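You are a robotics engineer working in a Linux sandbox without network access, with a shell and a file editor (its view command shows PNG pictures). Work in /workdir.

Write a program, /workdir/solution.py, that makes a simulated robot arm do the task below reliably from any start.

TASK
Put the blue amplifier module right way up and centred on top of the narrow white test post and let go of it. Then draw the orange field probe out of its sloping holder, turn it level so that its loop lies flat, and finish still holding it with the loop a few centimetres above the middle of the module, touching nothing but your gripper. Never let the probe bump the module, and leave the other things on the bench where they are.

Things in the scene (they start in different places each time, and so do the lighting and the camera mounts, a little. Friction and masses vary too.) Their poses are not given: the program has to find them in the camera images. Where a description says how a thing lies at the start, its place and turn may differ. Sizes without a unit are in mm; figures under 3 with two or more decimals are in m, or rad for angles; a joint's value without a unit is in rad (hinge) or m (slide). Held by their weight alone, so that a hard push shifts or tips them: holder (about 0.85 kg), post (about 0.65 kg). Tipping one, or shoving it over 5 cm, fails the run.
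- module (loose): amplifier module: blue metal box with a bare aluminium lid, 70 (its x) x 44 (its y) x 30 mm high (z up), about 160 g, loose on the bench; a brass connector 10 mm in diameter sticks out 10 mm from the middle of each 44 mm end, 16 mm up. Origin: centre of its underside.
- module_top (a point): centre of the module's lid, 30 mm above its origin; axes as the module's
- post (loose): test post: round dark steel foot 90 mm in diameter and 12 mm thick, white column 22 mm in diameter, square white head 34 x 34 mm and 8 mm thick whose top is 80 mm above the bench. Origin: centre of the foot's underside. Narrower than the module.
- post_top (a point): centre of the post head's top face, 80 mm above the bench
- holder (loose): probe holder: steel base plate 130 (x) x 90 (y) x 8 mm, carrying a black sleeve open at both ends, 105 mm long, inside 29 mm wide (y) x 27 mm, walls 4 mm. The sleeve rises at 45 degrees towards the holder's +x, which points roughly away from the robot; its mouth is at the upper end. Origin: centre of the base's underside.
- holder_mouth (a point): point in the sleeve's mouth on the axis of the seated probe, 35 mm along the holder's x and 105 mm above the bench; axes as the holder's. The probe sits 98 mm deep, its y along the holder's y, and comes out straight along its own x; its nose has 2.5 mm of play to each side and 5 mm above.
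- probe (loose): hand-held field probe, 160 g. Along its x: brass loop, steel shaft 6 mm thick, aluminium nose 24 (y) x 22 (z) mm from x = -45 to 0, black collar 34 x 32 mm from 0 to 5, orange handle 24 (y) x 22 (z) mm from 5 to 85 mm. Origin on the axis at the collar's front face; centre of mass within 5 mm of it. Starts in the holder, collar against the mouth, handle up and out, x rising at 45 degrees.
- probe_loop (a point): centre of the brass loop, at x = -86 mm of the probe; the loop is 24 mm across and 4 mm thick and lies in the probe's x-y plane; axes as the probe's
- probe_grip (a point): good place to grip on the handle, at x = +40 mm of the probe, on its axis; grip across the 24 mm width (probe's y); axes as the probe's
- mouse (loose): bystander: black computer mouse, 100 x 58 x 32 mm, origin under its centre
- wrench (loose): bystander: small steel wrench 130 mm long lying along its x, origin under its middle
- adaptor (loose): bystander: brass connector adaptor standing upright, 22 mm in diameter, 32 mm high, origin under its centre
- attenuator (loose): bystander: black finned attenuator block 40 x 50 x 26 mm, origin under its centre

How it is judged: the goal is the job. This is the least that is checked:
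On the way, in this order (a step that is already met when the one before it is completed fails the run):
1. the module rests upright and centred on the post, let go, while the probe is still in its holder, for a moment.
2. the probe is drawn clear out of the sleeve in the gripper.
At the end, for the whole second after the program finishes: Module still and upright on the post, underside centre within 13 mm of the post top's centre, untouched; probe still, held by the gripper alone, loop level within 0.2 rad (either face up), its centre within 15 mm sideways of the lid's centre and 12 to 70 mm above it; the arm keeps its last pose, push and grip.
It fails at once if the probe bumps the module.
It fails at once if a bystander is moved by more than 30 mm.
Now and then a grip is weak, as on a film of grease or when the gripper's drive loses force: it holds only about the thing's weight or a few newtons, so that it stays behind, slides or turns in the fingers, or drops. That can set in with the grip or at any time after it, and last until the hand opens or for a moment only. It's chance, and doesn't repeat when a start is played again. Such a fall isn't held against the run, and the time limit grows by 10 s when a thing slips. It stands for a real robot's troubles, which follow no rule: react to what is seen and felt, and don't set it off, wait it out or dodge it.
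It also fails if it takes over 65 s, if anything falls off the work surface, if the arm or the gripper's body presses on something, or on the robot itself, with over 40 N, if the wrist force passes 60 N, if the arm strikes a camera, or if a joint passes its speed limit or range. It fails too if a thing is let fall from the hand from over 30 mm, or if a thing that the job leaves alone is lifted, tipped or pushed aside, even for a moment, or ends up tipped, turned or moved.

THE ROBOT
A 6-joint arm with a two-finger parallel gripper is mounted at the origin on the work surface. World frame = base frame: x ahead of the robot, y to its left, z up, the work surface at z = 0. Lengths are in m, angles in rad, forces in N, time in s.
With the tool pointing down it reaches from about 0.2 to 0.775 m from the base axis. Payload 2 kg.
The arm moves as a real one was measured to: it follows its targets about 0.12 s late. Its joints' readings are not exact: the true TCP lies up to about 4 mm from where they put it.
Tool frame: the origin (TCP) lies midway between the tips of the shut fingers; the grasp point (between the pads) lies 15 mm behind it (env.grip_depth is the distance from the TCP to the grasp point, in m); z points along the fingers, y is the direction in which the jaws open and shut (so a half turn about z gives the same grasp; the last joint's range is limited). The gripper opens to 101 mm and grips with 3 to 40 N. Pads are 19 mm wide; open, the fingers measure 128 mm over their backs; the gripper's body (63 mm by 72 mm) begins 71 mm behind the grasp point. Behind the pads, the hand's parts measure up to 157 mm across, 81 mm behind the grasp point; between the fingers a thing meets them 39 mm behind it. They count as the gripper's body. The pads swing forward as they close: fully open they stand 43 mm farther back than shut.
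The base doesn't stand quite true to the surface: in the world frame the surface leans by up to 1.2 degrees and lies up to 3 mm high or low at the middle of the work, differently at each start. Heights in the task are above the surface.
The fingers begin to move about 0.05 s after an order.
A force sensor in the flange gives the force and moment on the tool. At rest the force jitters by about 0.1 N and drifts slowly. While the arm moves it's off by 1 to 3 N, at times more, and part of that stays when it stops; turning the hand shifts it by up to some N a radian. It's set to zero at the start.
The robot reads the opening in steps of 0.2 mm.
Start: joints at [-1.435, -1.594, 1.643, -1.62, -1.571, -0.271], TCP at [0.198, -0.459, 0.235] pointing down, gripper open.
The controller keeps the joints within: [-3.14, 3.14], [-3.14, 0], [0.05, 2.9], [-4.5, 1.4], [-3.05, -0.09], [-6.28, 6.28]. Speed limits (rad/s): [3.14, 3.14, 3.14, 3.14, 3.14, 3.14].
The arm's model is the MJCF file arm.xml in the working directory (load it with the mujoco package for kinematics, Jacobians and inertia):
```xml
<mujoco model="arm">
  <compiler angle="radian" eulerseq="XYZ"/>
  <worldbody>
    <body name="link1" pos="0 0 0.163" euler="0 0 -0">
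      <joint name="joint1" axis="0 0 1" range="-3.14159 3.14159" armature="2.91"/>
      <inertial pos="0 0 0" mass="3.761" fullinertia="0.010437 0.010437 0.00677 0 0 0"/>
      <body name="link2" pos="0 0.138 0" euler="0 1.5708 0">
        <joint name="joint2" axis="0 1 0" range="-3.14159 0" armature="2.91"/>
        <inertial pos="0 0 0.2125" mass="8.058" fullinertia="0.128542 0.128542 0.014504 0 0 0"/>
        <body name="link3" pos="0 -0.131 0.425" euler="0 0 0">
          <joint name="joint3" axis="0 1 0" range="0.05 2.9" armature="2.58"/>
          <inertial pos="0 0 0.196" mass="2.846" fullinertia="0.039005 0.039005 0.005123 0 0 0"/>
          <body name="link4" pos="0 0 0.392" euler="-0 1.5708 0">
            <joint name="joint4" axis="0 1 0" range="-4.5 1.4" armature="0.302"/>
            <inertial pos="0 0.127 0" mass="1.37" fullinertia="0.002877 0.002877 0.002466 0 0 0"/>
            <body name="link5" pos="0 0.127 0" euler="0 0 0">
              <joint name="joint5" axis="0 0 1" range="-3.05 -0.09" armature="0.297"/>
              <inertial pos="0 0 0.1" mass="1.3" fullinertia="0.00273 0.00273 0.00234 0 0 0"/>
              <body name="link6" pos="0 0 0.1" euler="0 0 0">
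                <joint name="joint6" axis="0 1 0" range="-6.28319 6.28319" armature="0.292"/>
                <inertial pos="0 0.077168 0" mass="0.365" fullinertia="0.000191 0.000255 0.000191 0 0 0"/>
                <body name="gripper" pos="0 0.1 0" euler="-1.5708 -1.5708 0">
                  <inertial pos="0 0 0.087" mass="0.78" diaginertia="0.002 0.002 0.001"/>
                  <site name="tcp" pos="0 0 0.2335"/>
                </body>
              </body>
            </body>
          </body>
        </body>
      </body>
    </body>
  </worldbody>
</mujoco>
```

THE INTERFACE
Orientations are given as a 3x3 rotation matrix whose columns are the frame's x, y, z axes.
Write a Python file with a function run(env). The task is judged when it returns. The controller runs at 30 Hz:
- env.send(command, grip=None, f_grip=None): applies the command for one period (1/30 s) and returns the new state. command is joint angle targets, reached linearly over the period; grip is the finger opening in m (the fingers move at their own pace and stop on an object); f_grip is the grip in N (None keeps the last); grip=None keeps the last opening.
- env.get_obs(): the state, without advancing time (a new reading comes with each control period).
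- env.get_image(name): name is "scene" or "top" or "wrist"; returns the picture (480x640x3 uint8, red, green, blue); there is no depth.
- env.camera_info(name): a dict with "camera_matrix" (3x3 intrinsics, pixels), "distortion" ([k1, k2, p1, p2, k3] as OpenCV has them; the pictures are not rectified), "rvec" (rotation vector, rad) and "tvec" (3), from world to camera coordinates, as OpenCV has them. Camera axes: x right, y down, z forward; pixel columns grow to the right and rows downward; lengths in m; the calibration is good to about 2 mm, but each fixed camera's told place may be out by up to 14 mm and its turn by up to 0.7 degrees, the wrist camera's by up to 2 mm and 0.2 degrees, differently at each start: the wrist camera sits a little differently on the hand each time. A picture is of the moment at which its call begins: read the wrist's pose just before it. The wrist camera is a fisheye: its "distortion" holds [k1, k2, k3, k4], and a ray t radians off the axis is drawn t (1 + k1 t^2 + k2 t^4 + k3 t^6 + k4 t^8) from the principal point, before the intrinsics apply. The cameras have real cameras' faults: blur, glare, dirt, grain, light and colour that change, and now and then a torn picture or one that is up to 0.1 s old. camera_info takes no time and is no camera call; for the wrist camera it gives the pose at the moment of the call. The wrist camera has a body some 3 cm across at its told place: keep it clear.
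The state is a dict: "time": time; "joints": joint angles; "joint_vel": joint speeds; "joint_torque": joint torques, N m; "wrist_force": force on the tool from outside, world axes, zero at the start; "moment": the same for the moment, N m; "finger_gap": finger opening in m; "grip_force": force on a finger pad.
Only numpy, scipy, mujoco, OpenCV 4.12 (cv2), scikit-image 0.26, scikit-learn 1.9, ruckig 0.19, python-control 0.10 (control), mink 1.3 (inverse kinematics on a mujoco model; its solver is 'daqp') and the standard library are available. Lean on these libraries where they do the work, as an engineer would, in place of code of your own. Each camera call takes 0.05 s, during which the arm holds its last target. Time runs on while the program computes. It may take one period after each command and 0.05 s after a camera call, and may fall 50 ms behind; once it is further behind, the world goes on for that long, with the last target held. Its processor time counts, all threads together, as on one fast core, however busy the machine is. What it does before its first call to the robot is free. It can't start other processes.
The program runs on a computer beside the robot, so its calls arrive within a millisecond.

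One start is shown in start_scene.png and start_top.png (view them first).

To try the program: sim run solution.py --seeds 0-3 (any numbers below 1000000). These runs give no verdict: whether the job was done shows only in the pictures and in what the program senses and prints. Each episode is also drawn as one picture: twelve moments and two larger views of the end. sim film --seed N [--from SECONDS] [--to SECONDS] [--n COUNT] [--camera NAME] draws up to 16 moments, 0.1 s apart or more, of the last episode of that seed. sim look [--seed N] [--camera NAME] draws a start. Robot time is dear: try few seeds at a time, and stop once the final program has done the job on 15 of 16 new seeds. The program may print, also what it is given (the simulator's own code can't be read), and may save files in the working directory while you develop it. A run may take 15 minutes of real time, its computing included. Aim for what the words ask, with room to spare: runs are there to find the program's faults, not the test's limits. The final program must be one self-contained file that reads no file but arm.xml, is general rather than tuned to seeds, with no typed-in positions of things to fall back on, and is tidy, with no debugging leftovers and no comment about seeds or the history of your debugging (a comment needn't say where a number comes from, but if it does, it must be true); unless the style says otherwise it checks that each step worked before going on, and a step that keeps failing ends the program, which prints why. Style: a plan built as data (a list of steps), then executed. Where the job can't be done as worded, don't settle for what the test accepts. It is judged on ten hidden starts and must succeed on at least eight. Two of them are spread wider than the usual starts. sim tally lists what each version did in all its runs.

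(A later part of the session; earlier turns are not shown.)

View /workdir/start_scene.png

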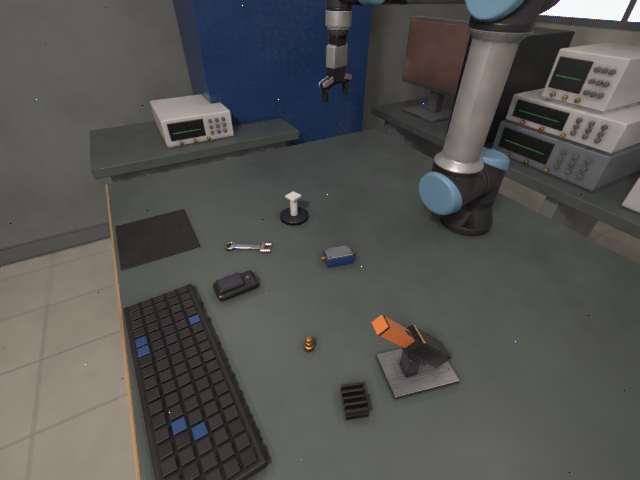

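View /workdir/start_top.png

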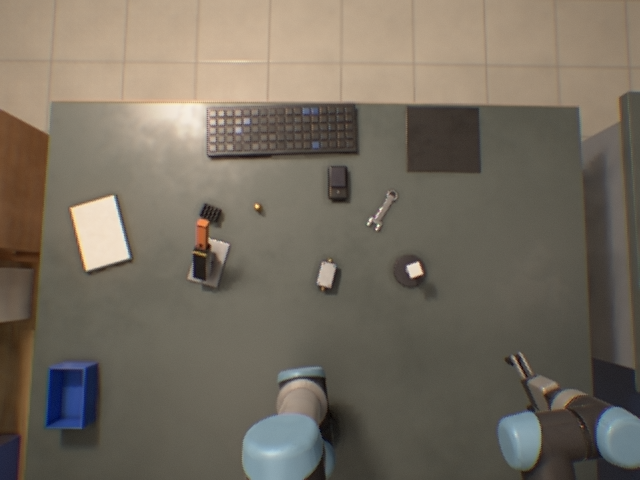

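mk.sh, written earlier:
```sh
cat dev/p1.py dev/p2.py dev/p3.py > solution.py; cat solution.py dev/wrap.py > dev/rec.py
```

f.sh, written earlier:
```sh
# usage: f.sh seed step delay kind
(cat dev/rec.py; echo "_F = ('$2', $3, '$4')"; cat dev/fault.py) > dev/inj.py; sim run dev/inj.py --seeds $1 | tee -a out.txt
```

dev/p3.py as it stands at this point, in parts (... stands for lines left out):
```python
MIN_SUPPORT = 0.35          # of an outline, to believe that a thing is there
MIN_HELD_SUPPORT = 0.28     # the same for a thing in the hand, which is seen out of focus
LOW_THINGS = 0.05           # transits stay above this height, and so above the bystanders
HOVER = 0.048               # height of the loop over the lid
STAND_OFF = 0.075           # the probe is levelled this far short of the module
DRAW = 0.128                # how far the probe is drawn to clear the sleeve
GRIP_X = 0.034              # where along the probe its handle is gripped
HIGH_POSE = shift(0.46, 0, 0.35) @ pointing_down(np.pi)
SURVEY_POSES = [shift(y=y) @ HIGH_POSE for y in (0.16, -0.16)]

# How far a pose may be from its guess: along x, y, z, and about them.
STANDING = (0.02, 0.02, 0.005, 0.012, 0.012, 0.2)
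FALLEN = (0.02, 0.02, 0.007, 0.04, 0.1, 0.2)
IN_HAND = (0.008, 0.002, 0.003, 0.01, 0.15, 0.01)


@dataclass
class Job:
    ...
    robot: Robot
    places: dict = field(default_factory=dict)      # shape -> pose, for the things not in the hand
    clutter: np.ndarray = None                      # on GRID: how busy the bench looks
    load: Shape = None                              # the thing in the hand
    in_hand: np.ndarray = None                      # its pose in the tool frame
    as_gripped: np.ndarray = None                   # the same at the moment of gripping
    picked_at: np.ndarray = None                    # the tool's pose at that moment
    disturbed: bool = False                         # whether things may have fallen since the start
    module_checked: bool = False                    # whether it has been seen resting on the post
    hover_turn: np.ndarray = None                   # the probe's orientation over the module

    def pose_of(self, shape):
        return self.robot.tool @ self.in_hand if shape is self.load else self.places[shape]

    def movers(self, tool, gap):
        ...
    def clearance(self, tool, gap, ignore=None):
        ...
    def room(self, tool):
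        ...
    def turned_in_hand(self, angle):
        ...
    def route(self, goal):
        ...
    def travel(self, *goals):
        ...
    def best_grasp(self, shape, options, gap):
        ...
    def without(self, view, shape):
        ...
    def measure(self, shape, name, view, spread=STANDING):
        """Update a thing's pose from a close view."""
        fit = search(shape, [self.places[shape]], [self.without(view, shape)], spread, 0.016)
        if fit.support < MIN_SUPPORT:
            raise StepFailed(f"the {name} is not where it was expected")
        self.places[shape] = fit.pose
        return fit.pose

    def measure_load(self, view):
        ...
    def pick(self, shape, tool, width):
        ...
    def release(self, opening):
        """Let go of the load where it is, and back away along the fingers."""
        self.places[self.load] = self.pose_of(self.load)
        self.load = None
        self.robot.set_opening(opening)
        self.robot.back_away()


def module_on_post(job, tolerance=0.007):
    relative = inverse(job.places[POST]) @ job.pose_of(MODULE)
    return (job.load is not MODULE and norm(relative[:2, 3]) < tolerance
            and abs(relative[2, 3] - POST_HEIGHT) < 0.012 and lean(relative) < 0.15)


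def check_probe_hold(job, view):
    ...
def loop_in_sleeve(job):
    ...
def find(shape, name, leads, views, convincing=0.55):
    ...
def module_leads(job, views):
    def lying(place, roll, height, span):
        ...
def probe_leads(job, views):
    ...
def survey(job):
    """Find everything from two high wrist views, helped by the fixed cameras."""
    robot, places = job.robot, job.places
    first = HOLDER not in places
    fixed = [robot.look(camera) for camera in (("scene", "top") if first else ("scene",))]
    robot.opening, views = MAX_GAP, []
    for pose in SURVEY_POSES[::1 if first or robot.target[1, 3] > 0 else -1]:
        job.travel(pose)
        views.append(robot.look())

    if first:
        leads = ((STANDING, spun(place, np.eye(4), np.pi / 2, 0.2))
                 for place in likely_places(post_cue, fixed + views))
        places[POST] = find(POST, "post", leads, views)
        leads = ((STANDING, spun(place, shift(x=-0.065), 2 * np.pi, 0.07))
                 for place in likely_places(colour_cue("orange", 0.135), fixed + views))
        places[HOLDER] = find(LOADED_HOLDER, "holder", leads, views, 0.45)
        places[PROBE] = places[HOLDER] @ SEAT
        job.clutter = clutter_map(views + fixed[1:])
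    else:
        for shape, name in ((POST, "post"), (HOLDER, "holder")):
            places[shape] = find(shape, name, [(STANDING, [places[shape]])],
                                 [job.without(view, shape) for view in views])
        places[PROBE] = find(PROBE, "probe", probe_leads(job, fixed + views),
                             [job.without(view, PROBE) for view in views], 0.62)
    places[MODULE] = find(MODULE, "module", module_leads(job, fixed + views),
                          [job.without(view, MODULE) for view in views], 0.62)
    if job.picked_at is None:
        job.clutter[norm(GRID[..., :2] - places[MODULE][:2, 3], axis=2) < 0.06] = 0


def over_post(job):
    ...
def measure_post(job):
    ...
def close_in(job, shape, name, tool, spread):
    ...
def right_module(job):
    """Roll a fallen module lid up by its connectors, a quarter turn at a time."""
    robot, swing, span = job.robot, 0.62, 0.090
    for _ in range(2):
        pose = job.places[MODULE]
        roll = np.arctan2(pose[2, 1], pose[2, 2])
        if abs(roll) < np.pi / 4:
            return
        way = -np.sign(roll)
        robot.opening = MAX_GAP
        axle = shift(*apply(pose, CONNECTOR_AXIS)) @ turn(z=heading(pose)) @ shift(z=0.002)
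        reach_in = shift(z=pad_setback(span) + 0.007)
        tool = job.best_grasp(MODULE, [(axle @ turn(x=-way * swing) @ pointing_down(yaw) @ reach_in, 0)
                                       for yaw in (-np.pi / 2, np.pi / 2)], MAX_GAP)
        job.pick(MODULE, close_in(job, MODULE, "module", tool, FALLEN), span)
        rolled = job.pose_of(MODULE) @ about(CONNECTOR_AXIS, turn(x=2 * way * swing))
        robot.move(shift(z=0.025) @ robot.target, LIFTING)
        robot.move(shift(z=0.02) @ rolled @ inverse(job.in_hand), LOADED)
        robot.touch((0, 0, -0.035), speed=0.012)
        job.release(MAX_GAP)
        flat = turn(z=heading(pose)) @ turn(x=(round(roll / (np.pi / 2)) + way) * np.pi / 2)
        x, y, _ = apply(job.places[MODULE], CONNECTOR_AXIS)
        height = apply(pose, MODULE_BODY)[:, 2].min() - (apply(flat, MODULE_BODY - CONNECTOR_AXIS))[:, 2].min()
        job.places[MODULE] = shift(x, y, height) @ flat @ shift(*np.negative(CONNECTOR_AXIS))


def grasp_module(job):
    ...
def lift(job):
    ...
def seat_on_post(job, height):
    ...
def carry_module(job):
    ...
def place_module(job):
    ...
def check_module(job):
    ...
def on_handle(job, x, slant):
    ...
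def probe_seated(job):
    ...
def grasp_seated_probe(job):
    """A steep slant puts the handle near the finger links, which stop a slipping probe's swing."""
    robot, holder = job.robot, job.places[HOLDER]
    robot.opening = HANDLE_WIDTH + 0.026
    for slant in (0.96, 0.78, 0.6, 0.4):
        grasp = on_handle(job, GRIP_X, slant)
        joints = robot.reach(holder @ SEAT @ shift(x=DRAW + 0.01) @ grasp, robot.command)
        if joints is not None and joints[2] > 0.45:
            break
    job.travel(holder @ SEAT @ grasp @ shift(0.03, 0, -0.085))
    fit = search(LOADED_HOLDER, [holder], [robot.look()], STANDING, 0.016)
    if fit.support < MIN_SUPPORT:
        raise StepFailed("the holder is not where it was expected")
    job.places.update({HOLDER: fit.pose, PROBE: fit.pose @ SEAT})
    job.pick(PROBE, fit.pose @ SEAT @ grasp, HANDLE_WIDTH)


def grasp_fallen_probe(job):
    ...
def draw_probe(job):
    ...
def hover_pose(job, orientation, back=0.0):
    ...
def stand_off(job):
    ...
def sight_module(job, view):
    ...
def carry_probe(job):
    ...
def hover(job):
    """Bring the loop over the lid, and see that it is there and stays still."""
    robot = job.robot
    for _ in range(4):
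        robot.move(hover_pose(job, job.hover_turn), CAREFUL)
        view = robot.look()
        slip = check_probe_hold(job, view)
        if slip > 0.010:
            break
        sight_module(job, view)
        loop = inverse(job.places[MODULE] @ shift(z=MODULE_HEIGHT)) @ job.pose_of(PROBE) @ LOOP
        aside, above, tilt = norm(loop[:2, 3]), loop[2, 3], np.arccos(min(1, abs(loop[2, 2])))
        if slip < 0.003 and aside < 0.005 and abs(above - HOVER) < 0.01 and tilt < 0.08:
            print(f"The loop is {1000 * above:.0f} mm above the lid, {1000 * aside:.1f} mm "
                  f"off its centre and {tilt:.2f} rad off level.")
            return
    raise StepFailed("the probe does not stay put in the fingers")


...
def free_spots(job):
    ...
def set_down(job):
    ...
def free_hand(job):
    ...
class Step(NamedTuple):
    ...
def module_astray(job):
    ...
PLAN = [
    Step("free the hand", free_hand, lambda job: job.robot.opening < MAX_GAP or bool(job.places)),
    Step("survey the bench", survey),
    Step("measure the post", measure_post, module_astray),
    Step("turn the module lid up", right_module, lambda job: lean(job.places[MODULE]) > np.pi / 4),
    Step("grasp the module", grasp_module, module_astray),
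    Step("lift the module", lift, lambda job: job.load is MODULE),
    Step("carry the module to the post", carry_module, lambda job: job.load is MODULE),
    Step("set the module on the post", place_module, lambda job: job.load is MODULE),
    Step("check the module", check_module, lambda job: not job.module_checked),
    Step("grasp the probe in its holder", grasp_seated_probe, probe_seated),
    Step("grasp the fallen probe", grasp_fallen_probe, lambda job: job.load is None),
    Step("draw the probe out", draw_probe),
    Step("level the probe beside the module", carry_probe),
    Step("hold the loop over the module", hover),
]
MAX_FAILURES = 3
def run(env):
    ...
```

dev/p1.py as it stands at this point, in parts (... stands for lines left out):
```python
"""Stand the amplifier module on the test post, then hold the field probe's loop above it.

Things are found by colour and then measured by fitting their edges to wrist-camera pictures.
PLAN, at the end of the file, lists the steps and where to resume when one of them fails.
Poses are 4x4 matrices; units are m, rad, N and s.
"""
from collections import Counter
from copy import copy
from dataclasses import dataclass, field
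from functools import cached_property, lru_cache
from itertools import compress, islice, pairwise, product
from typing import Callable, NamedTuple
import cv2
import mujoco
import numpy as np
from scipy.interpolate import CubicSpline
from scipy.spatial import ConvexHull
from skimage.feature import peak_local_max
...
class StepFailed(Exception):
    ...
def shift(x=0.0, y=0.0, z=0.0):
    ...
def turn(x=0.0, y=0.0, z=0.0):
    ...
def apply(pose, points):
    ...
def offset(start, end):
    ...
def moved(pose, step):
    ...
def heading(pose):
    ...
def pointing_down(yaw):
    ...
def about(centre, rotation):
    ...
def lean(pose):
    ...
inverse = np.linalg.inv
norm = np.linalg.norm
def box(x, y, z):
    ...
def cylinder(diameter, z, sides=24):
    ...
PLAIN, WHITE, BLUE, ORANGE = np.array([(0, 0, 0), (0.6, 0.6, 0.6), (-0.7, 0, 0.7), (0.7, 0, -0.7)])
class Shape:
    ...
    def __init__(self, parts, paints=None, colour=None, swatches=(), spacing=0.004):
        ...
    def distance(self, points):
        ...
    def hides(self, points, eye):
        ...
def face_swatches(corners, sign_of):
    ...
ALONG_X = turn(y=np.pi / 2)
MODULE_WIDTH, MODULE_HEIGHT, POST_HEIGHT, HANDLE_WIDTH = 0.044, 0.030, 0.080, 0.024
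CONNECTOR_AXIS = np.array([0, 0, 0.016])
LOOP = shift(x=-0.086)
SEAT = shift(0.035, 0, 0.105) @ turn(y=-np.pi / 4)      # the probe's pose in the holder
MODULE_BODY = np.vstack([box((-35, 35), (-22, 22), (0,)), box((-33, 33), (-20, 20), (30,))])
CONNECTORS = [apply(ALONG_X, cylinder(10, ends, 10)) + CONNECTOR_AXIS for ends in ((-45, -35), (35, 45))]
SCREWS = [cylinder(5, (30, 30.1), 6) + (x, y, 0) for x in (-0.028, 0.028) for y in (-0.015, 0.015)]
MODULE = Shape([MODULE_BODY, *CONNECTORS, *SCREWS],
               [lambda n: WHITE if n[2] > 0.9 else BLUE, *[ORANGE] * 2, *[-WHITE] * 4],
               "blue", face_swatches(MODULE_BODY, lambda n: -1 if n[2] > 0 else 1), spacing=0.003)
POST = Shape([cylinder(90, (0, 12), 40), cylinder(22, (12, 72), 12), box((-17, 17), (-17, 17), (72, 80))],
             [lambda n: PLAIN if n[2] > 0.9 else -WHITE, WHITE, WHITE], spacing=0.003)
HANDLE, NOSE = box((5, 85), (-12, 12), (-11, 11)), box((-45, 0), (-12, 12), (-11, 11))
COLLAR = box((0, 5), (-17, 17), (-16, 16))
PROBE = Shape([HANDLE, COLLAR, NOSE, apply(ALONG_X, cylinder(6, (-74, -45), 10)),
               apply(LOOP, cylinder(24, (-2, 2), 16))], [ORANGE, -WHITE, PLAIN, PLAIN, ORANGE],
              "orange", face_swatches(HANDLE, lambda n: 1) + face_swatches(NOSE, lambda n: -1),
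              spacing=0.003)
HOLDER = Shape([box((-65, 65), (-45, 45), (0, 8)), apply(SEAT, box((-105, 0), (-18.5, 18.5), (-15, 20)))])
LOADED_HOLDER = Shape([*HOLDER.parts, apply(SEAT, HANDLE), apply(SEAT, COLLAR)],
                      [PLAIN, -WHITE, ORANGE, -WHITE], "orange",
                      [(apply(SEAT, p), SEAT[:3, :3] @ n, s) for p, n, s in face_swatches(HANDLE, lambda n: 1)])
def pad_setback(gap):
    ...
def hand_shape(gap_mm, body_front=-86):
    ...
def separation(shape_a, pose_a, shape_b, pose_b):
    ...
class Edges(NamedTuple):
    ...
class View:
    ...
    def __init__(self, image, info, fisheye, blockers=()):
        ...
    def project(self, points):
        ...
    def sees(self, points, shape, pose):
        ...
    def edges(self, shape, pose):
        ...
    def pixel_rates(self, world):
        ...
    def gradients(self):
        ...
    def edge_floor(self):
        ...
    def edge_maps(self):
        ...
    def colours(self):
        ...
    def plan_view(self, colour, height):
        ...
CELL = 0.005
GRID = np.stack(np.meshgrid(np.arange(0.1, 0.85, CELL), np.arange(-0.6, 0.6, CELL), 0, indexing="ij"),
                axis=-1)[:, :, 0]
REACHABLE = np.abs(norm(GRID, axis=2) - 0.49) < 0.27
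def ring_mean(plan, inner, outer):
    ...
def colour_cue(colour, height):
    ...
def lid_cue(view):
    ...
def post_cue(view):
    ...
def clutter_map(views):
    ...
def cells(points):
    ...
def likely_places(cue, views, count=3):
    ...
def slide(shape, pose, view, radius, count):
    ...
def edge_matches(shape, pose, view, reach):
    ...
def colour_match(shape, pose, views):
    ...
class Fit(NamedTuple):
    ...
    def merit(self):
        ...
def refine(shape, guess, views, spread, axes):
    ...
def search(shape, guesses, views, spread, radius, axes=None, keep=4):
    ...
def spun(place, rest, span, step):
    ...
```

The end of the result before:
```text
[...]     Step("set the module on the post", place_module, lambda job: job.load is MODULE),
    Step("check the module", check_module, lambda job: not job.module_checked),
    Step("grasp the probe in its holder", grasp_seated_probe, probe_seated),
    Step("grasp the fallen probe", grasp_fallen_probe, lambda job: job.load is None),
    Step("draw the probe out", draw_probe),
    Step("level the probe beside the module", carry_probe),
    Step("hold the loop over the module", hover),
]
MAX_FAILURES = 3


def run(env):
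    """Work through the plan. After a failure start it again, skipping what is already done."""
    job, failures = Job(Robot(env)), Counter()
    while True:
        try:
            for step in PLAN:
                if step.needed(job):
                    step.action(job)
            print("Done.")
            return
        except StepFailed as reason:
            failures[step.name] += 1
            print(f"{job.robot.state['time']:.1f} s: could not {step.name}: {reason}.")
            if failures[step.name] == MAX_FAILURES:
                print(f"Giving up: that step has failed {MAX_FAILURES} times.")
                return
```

```bash
cd /workdir; python - <<'E'
def sub(a,b):
    global s
    assert a in s,a; s=s.replace(a,b)
s=open('dev/p3.py').read()
sub("HIGH_POSE = shift(0.46, 0, 0.35)","HIGH_POSE = shift(0.44, 0, 0.37)")
sub("for y in (0.16, -0.16)]\n","for y in (0.16, -0.16)]\nSURVEY_SHIFTS = [shift(), shift(0.04, 0.03), shift(-0.02, -0.05)]       # a repeat sees past other glare\n")
sub("    disturbed: bool","    surveys: int = 0\n    disturbed: bool")
sub("        job.travel(pose)\n        views.append(robot.look())\n","        job.travel(SURVEY_SHIFTS[job.surveys % len(SURVEY_SHIFTS)] @ pose)\n        views.append(robot.look())\n    job.surveys += 1\n")
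sub("def module_on_post(job, tolerance=0.007):","def module_on_post(job):"); sub("< tolerance\n","< 0.007\n")
sub('''is not where it was expected")
        self.places[shape]''','''is not where it was expected")
        if self.disturbed and shape is MODULE and fit.colour < -0.2:
            raise StepFailed("the module lies on another face than expected")
        self.places[shape]''')
sub("if slip < 0.003 and aside < 0.005","if slip < 0.005 and aside < 0.006")
sub("        height = apply(pose, MODULE_BODY)[:, 2].min() - (apply(flat, MODULE_BODY - CONNECTOR_AXIS))[:, 2].min()","        height = apply(pose, MODULE_BODY)[:, 2].min() - apply(flat, MODULE_BODY - CONNECTOR_AXIS)[:, 2].min()")
open('dev/p3.py','w').write(s)
s=open('dev/p1.py').read()
sub("lists the steps and where to resume when one of them fails.","lists the steps and when each is needed. Every step checks its result;\nafter a failure the hand is freed, the bench is surveyed again and the remaining steps are redone.")
open('dev/p1.py','w').write(s)
E
sh dev/mk.sh; rm out.txt; sh dev/f.sh 7 level 1.0 drop; sh dev/f.sh 15 "level" 1.6 drop; sh dev/f.sh 16 "lift" 0.15 drop
```

```text
seed 7: ran (44.13 s, 4.22 s of it while the program computed)
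  peaks (forces smoothed over 0.04 s; joint_speed as a share of its limit): {'wrist_N': 7.2, 'joint_speed': 0.75}
  printed:
    inject ('level', 1.0, 'drop') 25.77
    26.3 s: could not level the probe beside the module: the fingers closed: what they held has slipped out.
    The loop is 49 mm above the lid, 0.3 mm off its centre and 0.01 rad off level.
    Done.
    steps [0.0, 4.1, 6.6, 10.9, 12.2, 15.2, 17.6, 18.2, 22.3, 24.8, 26.3, 27.2, 29.4, 36.3, 37.5, 40.9] in-hand [1.1, 0.8, 4.1, 6.5, 11.2, 6.0, 0.7]
    data/r21368297297.pkl
seed 7 drawn, picture: /workdir/pics/film_25_7.png
1 run
seed 15: ran (52.98 s, 8.98 s of it while the program computed)
  peaks (forces smoothed over 0.04 s; joint_speed as a share of its limit): {'wrist_N': 7.45, 'joint_speed': 0.75}
  printed:
    inject ('level', 1.6, 'drop') 29.43
    30.0 s: could not level the probe beside the module: the fingers closed: what they held has slipped out.
    The loop is 44 mm above the lid, 1.3 mm off its centre and 0.03 rad off level.
    Done.
    steps [0.0, 4.1, 8.0, 12.9, 14.2, 18.8, 21.2, 21.8, 25.3, 27.8, 30.0, 30.8, 33.5, 43.2, 44.4, 49.6] in-hand [1.9, 1.0, 4.2, 3.7, 3.1, 3.0]
    data/r21509173925.pkl
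seed 15 drawn, picture: /workdir/pics/film_26_15.png
1 run
seed 16: ran (46.33 s, 4.38 s of it while the program computed)
  peaks (forces smoothed over 0.04 s; joint_speed as a share of its limit): {'wrist_N': 10.03, 'joint_speed': 0.75}
  printed:
    inject ('lift', 0.15, 'drop') 11.12
    11.6 s: could not lift the module: the thing did not come up with the hand.
    12.0 s: could not free the hand: the fingers closed: what they held has slipped out.
    The loop is 48 mm above the lid, 0.2 mm off its centre and 0.01 rad off level.
    Done.
    steps [0.0, 4.1, 6.9, 10.9, 11.6, 12.0, 12.7, 16.3, 19.3, 25.1, 26.4, 29.9, 32.7, 33.2, 36.5, 39.0, 43.1] in-hand [18.4, 2.1, 0.8, 1.6, 0.7, 0.8]
    data/r21638364463.pkl
seed 16 drawn, picture: /workdir/pics/film_27_16.png
1 run
```

```bash
cd /workdir; sim run solution.py --seeds 100-107 | tee out1.txt; cat > dev/ends.py <<'E'
import sys,re,cv2,numpy as np
F=re.findall(r'seed (\d+) drawn, picture: (\S+)',open(sys.argv[1]).read()); rows=[]
for s,f in F:
    a=cv2.imread(f); first=a[0:225,0:300]; last=a[450:675,900:1200]; z=lambda i:cv2.resize(i[60:210,50:260],(350,250),interpolation=cv2.INTER_CUBIC)
    r=np.hstack([z(first),z(last),a[745:995,150:430]]); cv2.putText(r,s,(5,25),0,.8,(0,255,255),2); rows.append(r)
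if len(rows)%2: rows.append(rows[0]*0)
cv2.imwrite('m.png',np.vstack([np.hstack(rows[i:i+2]) for i in range(0,len(rows),2)]))
E
python dev/ends.py out1.txt
```

View /workdir/m.png

```text
seed 100: ran (33.42 s, 1.77 s of it while the program computed)
  peaks (forces smoothed over 0.04 s; joint_speed as a share of its limit): {'wrist_N': 11.55, 'joint_speed': 0.75}
  printed:
    The loop is 49 mm above the lid, 0.6 mm off its centre and 0.01 rad off level.
    Done.
seed 101: ran (33.46 s, 1.48 s of it while the program computed)
  peaks (forces smoothed over 0.04 s; joint_speed as a share of its limit): {'wrist_N': 7.68, 'joint_speed': 0.75}
  printed:
    The loop is 48 mm above the lid, 1.0 mm off its centre and 0.03 rad off level.
    Done.
seed 102: ran (30.56 s, 1.74 s of it while the program computed)
  peaks (forces smoothed over 0.04 s; joint_speed as a share of its limit): {'wrist_N': 8.07, 'joint_speed': 0.75}
  printed:
    The loop is 49 mm above the lid, 1.7 mm off its centre and 0.02 rad off level.
    Done.
seed 103: ran (31.99 s, 1.61 s of it while the program computed)
  peaks (forces smoothed over 0.04 s; joint_speed as a share of its limit): {'wrist_N': 6.63, 'joint_speed': 0.75}
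  printed:
    The loop is 48 mm above the lid, 0.6 mm off its centre and 0.01 rad off level.
    Done.
seed 104: ran (32.36 s, 1.34 s of it while the program computed)
  peaks (forces smoothed over 0.04 s; joint_speed as a share of its limit): {'wrist_N': 7.6, 'joint_speed': 0.75}
  printed:
    The loop is 49 mm above the lid, 0.3 mm off its centre and 0.01 rad off level.
    Done.
seed 105: ran (34.11 s, 1.29 s of it while the program computed)
  peaks (forces smoothed over 0.04 s; joint_speed as a share of its limit): {'wrist_N': 10.06, 'joint_speed': 0.75}
  printed:
    The loop is 50 mm above the lid, 0.8 mm off its centre and 0.04 rad off level.
    Done.
seed 106: ran (31.78 s, 1.5 s of it while the program computed)
  peaks (forces smoothed over 0.04 s; joint_speed as a share of its limit): {'wrist_N': 6.96, 'joint_speed': 0.75}
  printed:
    The loop is 48 mm above the lid, 1.1 mm off its centre and 0.02 rad off level.
    Done.
seed 107: ran (29.98 s, 1.4 s of it while the program computed)
  peaks (forces smoothed over 0.04 s; joint_speed as a share of its limit): {'wrist_N': 8.69, 'joint_speed': 0.75}
  printed:
    The loop is 48 mm above the lid, 1.6 mm off its centre and 0.02 rad off level.
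    Done.
seed 100 drawn, picture: /workdir/pics/film_35_100.png
seed 101 drawn, picture: /workdir/pics/film_35_101.png
seed 102 drawn, picture: /workdir/pics/film_35_102.png
seed 103 drawn, picture: /workdir/pics/film_35_103.png
seed 104 drawn, picture: /workdir/pics/film_35_104.png
seed 105 drawn, picture: /workdir/pics/film_35_105.png
seed 106 drawn, picture: /workdir/pics/film_35_106.png
seed 107 drawn, picture: /workdir/pics/film_35_107.png
8 run
```

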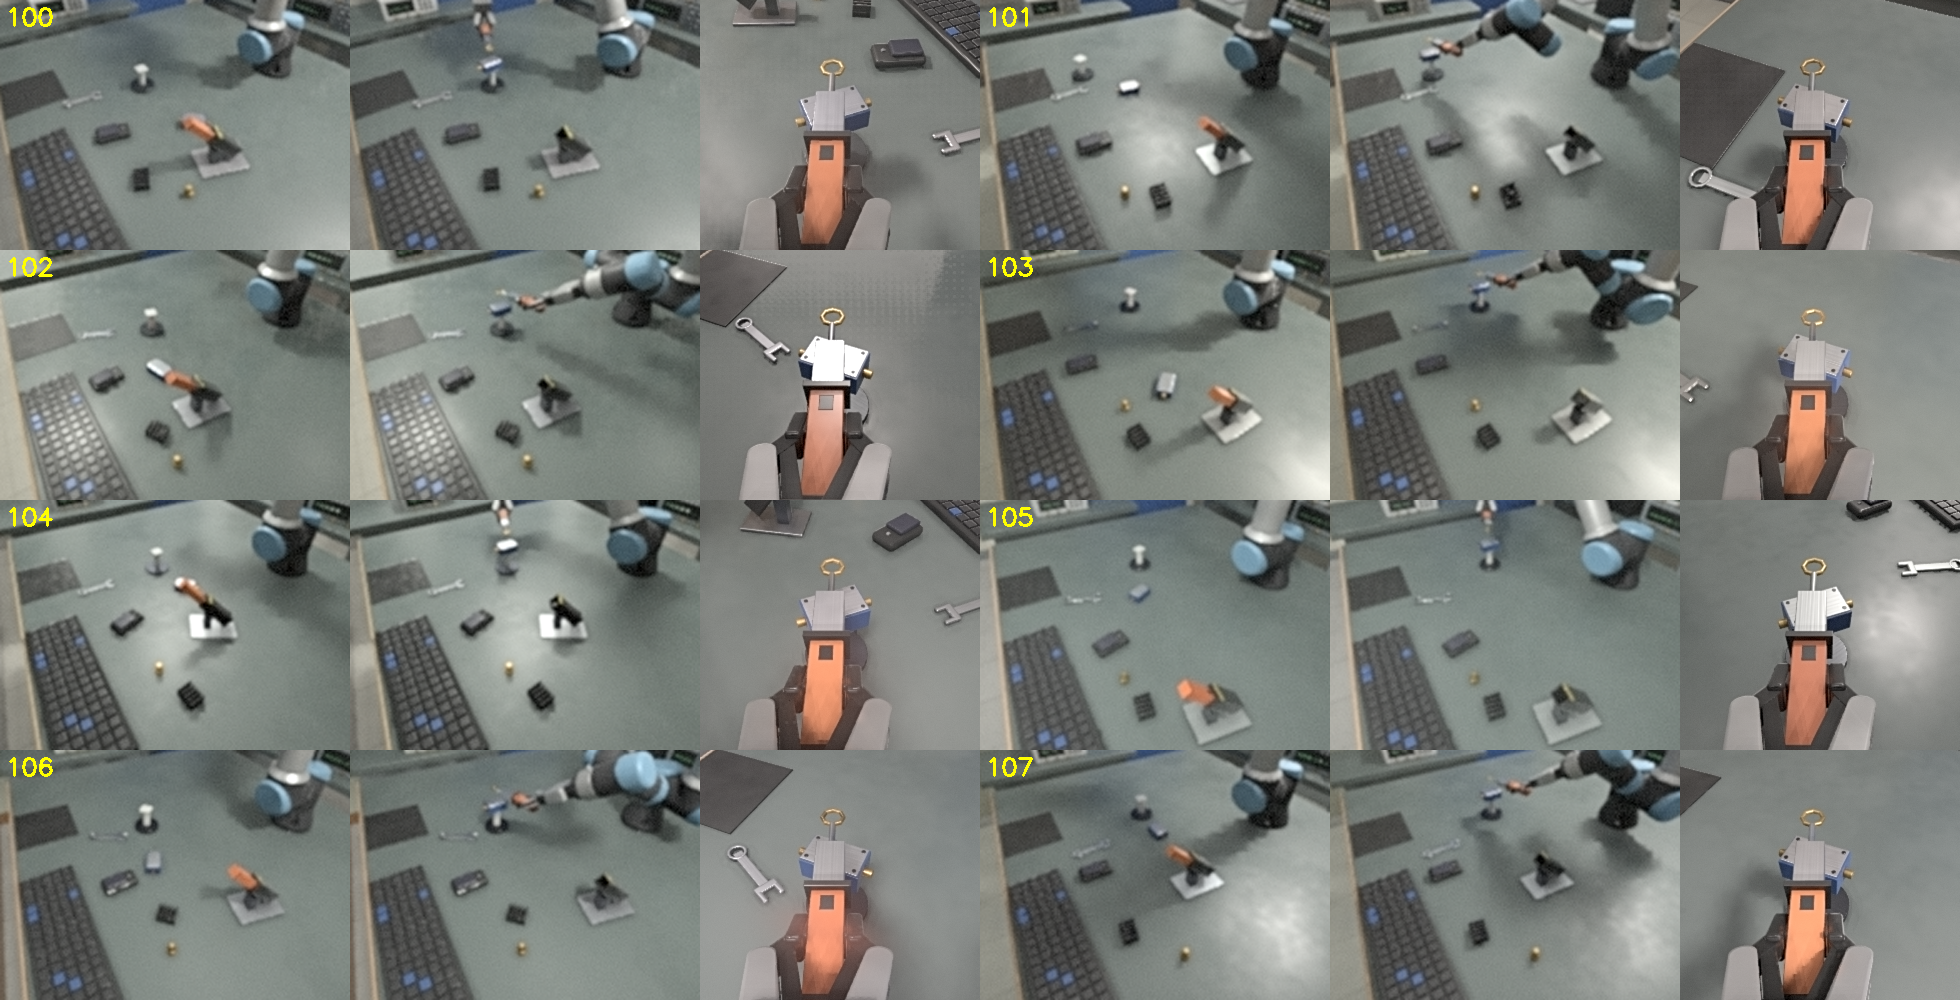

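```bash
cd /workdir; awk 'length>120' solution.py | wc -l; wc -l solution.py; python - <<'E'
import ast,re
src=open('solution.py').read(); t=ast.parse(src)
names=[n.name for n in ast.walk(t) if isinstance(n,(ast.FunctionDef,ast.ClassDef))]+[a.asname or a.name for n in ast.walk(t) if isinstance(n,(ast.Import,ast.ImportFrom)) for a in n.names]+[x.id for n in t.body if isinstance(n,ast.Assign) for g in n.targets for x in ast.walk(g) if isinstance(x,ast.Name)]
print([n for n in names if len(re.findall(r'\b'+n+r'\b',src))<2])
E
grep -n -i "seed\|open(\|pickle" solution.py; sim run solution.py --seeds 108-115 | tee out2.txt; python dev/ends.py out2.txt
```

View /workdir/m.png

```text
0
1219 solution.py
[]
seed 108: ran (32.88 s, 1.3 s of it while the program computed)
  peaks (forces smoothed over 0.04 s; joint_speed as a share of its limit): {'wrist_N': 7.89, 'joint_speed': 0.75}
  printed:
    The loop is 51 mm above the lid, 0.4 mm off its centre and 0.01 rad off level.
    Done.
seed 109: ran (33.12 s, 1.3 s of it while the program computed)
  peaks (forces smoothed over 0.04 s; joint_speed as a share of its limit): {'wrist_N': 9.11, 'joint_speed': 0.75}
  printed:
    The loop is 47 mm above the lid, 2.2 mm off its centre and 0.03 rad off level.
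    Done.
seed 110: ran (28.34 s, 1.29 s of it while the program computed)
  peaks (forces smoothed over 0.04 s; joint_speed as a share of its limit): {'wrist_N': 8.0, 'joint_speed': 0.75}
  printed:
    The loop is 50 mm above the lid, 1.4 mm off its centre and 0.03 rad off level.
    Done.
seed 111: ran (32.57 s, 1.46 s of it while the program computed)
  peaks (forces smoothed over 0.04 s; joint_speed as a share of its limit): {'wrist_N': 8.95, 'joint_speed': 0.75}
  printed:
    The loop is 49 mm above the lid, 2.1 mm off its centre and 0.01 rad off level.
    Done.
seed 112: ran (50.51 s, 4.03 s of it while the program computed)
  peaks (forces smoothed over 0.04 s; joint_speed as a share of its limit): {'wrist_N': 9.65, 'joint_speed': 0.75}
  printed:
    11.7 s: could not lift the module: the thing did not come up with the hand.
    The loop is 49 mm above the lid, 1.0 mm off its centre and 0.03 rad off level.
    Done.
seed 113: ran (33.4 s, 1.82 s of it while the program computed)
  peaks (forces smoothed over 0.04 s; joint_speed as a share of its limit): {'wrist_N': 9.17, 'joint_speed': 0.75}
  printed:
    The loop is 47 mm above the lid, 1.3 mm off its centre and 0.01 rad off level.
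    Done.
seed 114: ran (32.43 s, 1.02 s of it while the program computed)
  peaks (forces smoothed over 0.04 s; joint_speed as a share of its limit): {'wrist_N': 8.42, 'joint_speed': 0.76}
  printed:
    The loop is 52 mm above the lid, 0.8 mm off its centre and 0.03 rad off level.
    Done.
seed 115: ran (31.7 s, 1.68 s of it while the program computed)
  peaks (forces smoothed over 0.04 s; joint_speed as a share of its limit): {'wrist_N': 9.56, 'joint_speed': 0.75}
  printed:
    The loop is 48 mm above the lid, 1.6 mm off its centre and 0.01 rad off level.
    Done.
seed 108 drawn, picture: /workdir/pics/film_43_108.png
seed 109 drawn, picture: /workdir/pics/film_43_109.png
seed 110 drawn, picture: /workdir/pics/film_43_110.png
seed 111 drawn, picture: /workdir/pics/film_43_111.png
seed 112 drawn, picture: /workdir/pics/film_43_112.png
seed 113 drawn, picture: /workdir/pics/film_43_113.png
seed 114 drawn, picture: /workdir/pics/film_43_114.png
seed 115 drawn, picture: /workdir/pics/film_43_115.png
8 run
```

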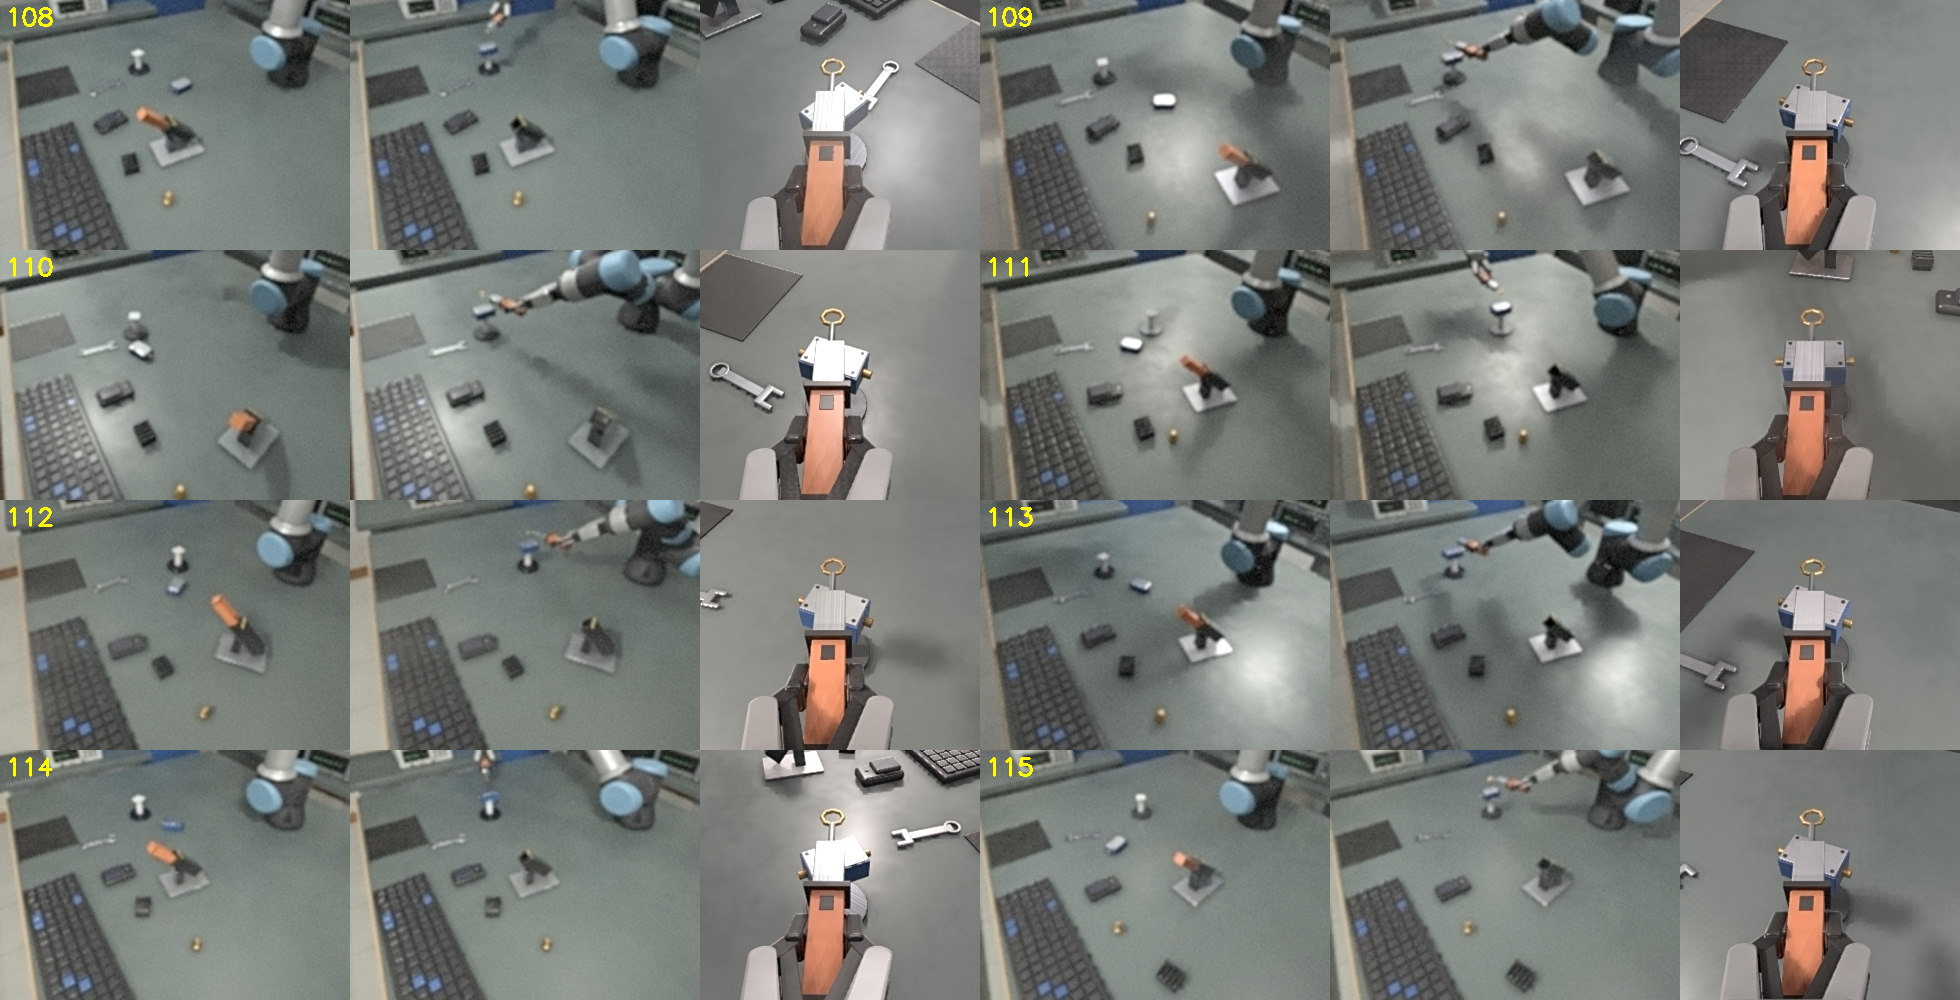

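```bash
cd /workdir; sim film --seed 112 --from 10.6 --to 14 --n 12 --camera wrist; sim tally; grep -c "^def \|^class " solution.py; grep -o "^def [a-z_]*" solution.py | sort | uniq -d
```

View /workdir/pics/part_5_112.png

```text
picture: /workdir/pics/part_5_112.png
versions 1-7: 16 runs
version 8, dev/inj.py: 1 runs, on seeds 12; peak wrist force 8 N, highest fall 20 mm, largest shift of a thing to be left alone 0 mm
version 9, dev/inj.py: 1 runs, on seeds 13; peak wrist force 9 N, highest fall 18 mm, largest shift of a thing to be left alone 4 mm
version 10, dev/inj.py: 1 runs, on seeds 7; peak wrist force 10 N, highest fall 123 mm, largest shift of a thing to be left alone 3 mm
version 11, dev/inj.py: 1 runs, on seeds 8; peak wrist force 8 N, highest fall 0 mm, largest shift of a thing to be left alone 0 mm
version 12, dev/inj.py: 1 runs, on seeds 12; peak wrist force 22 N, highest fall 22 mm, largest shift of a thing to be left alone 0 mm
version 13, dev/inj.py: 1 runs, on seeds 7; peak wrist force 8 N, highest fall 111 mm, largest shift of a thing to be left alone 30 mm
version 14, dev/inj.py: 1 runs, on seeds 8; peak wrist force 13 N, highest fall 0 mm, largest shift of a thing to be left alone 0 mm
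version 15, dev/inj.py: 1 runs, on seeds 14; peak wrist force 10 N, highest fall 1 mm, largest shift of a thing to be left alone 0 mm
version 16, dev/inj.py: 1 runs, on seeds 7; peak wrist force 7 N, highest fall 110 mm, largest shift of a thing to be left alone 2 mm
version 17, dev/inj.py: 1 runs, on seeds 15; peak wrist force 8 N, highest fall 130 mm, largest shift of a thing to be left alone 0 mm
version 18, dev/inj.py: 1 runs, on seeds 16; peak wrist force 10 N, highest fall 1 mm, largest shift of a thing to be left alone 0 mm
version 19, solution.py as it stands: 16 runs, on seeds 100-115; peak wrist force 12 N, highest fall 0 mm, largest shift of a thing to be left alone 0 mm
69
```

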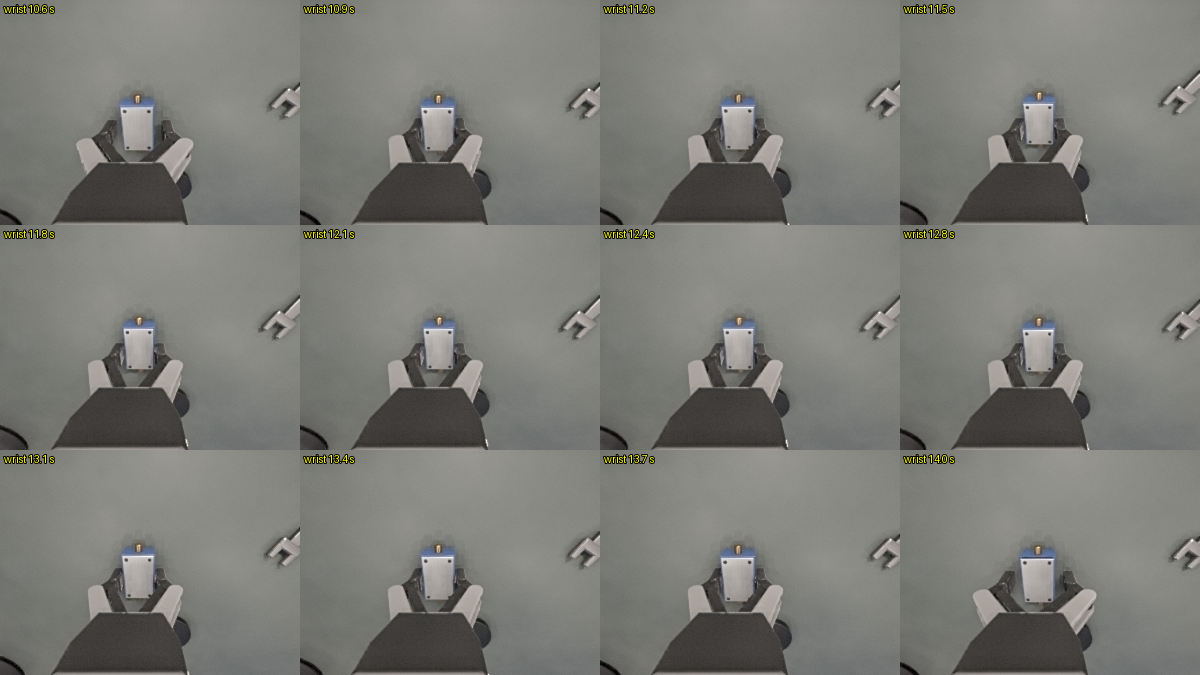

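```bash
cd /workdir; rm -rf m.png m2.png f.png k_*.txt out*.txt __pycache__ dev/__pycache__; python -c "import ast;ast.parse(open('solution.py').read())"; sim tally solution.py | tail -3; ls
```

```text
version 17, dev/inj.py: 1 runs, on seeds 15; peak wrist force 8 N, highest fall 130 mm, largest shift of a thing to be left alone 0 mm
version 18, dev/inj.py: 1 runs, on seeds 16; peak wrist force 10 N, highest fall 1 mm, largest shift of a thing to be left alone 0 mm
version 19, solution.py as it stands: 16 runs, on seeds 100-115; peak wrist force 12 N, highest fall 0 mm, largest shift of a thing to be left alone 0 mm
arm.xml
data
dev
pics
solution.py
start_scene.png
start_top.png
```

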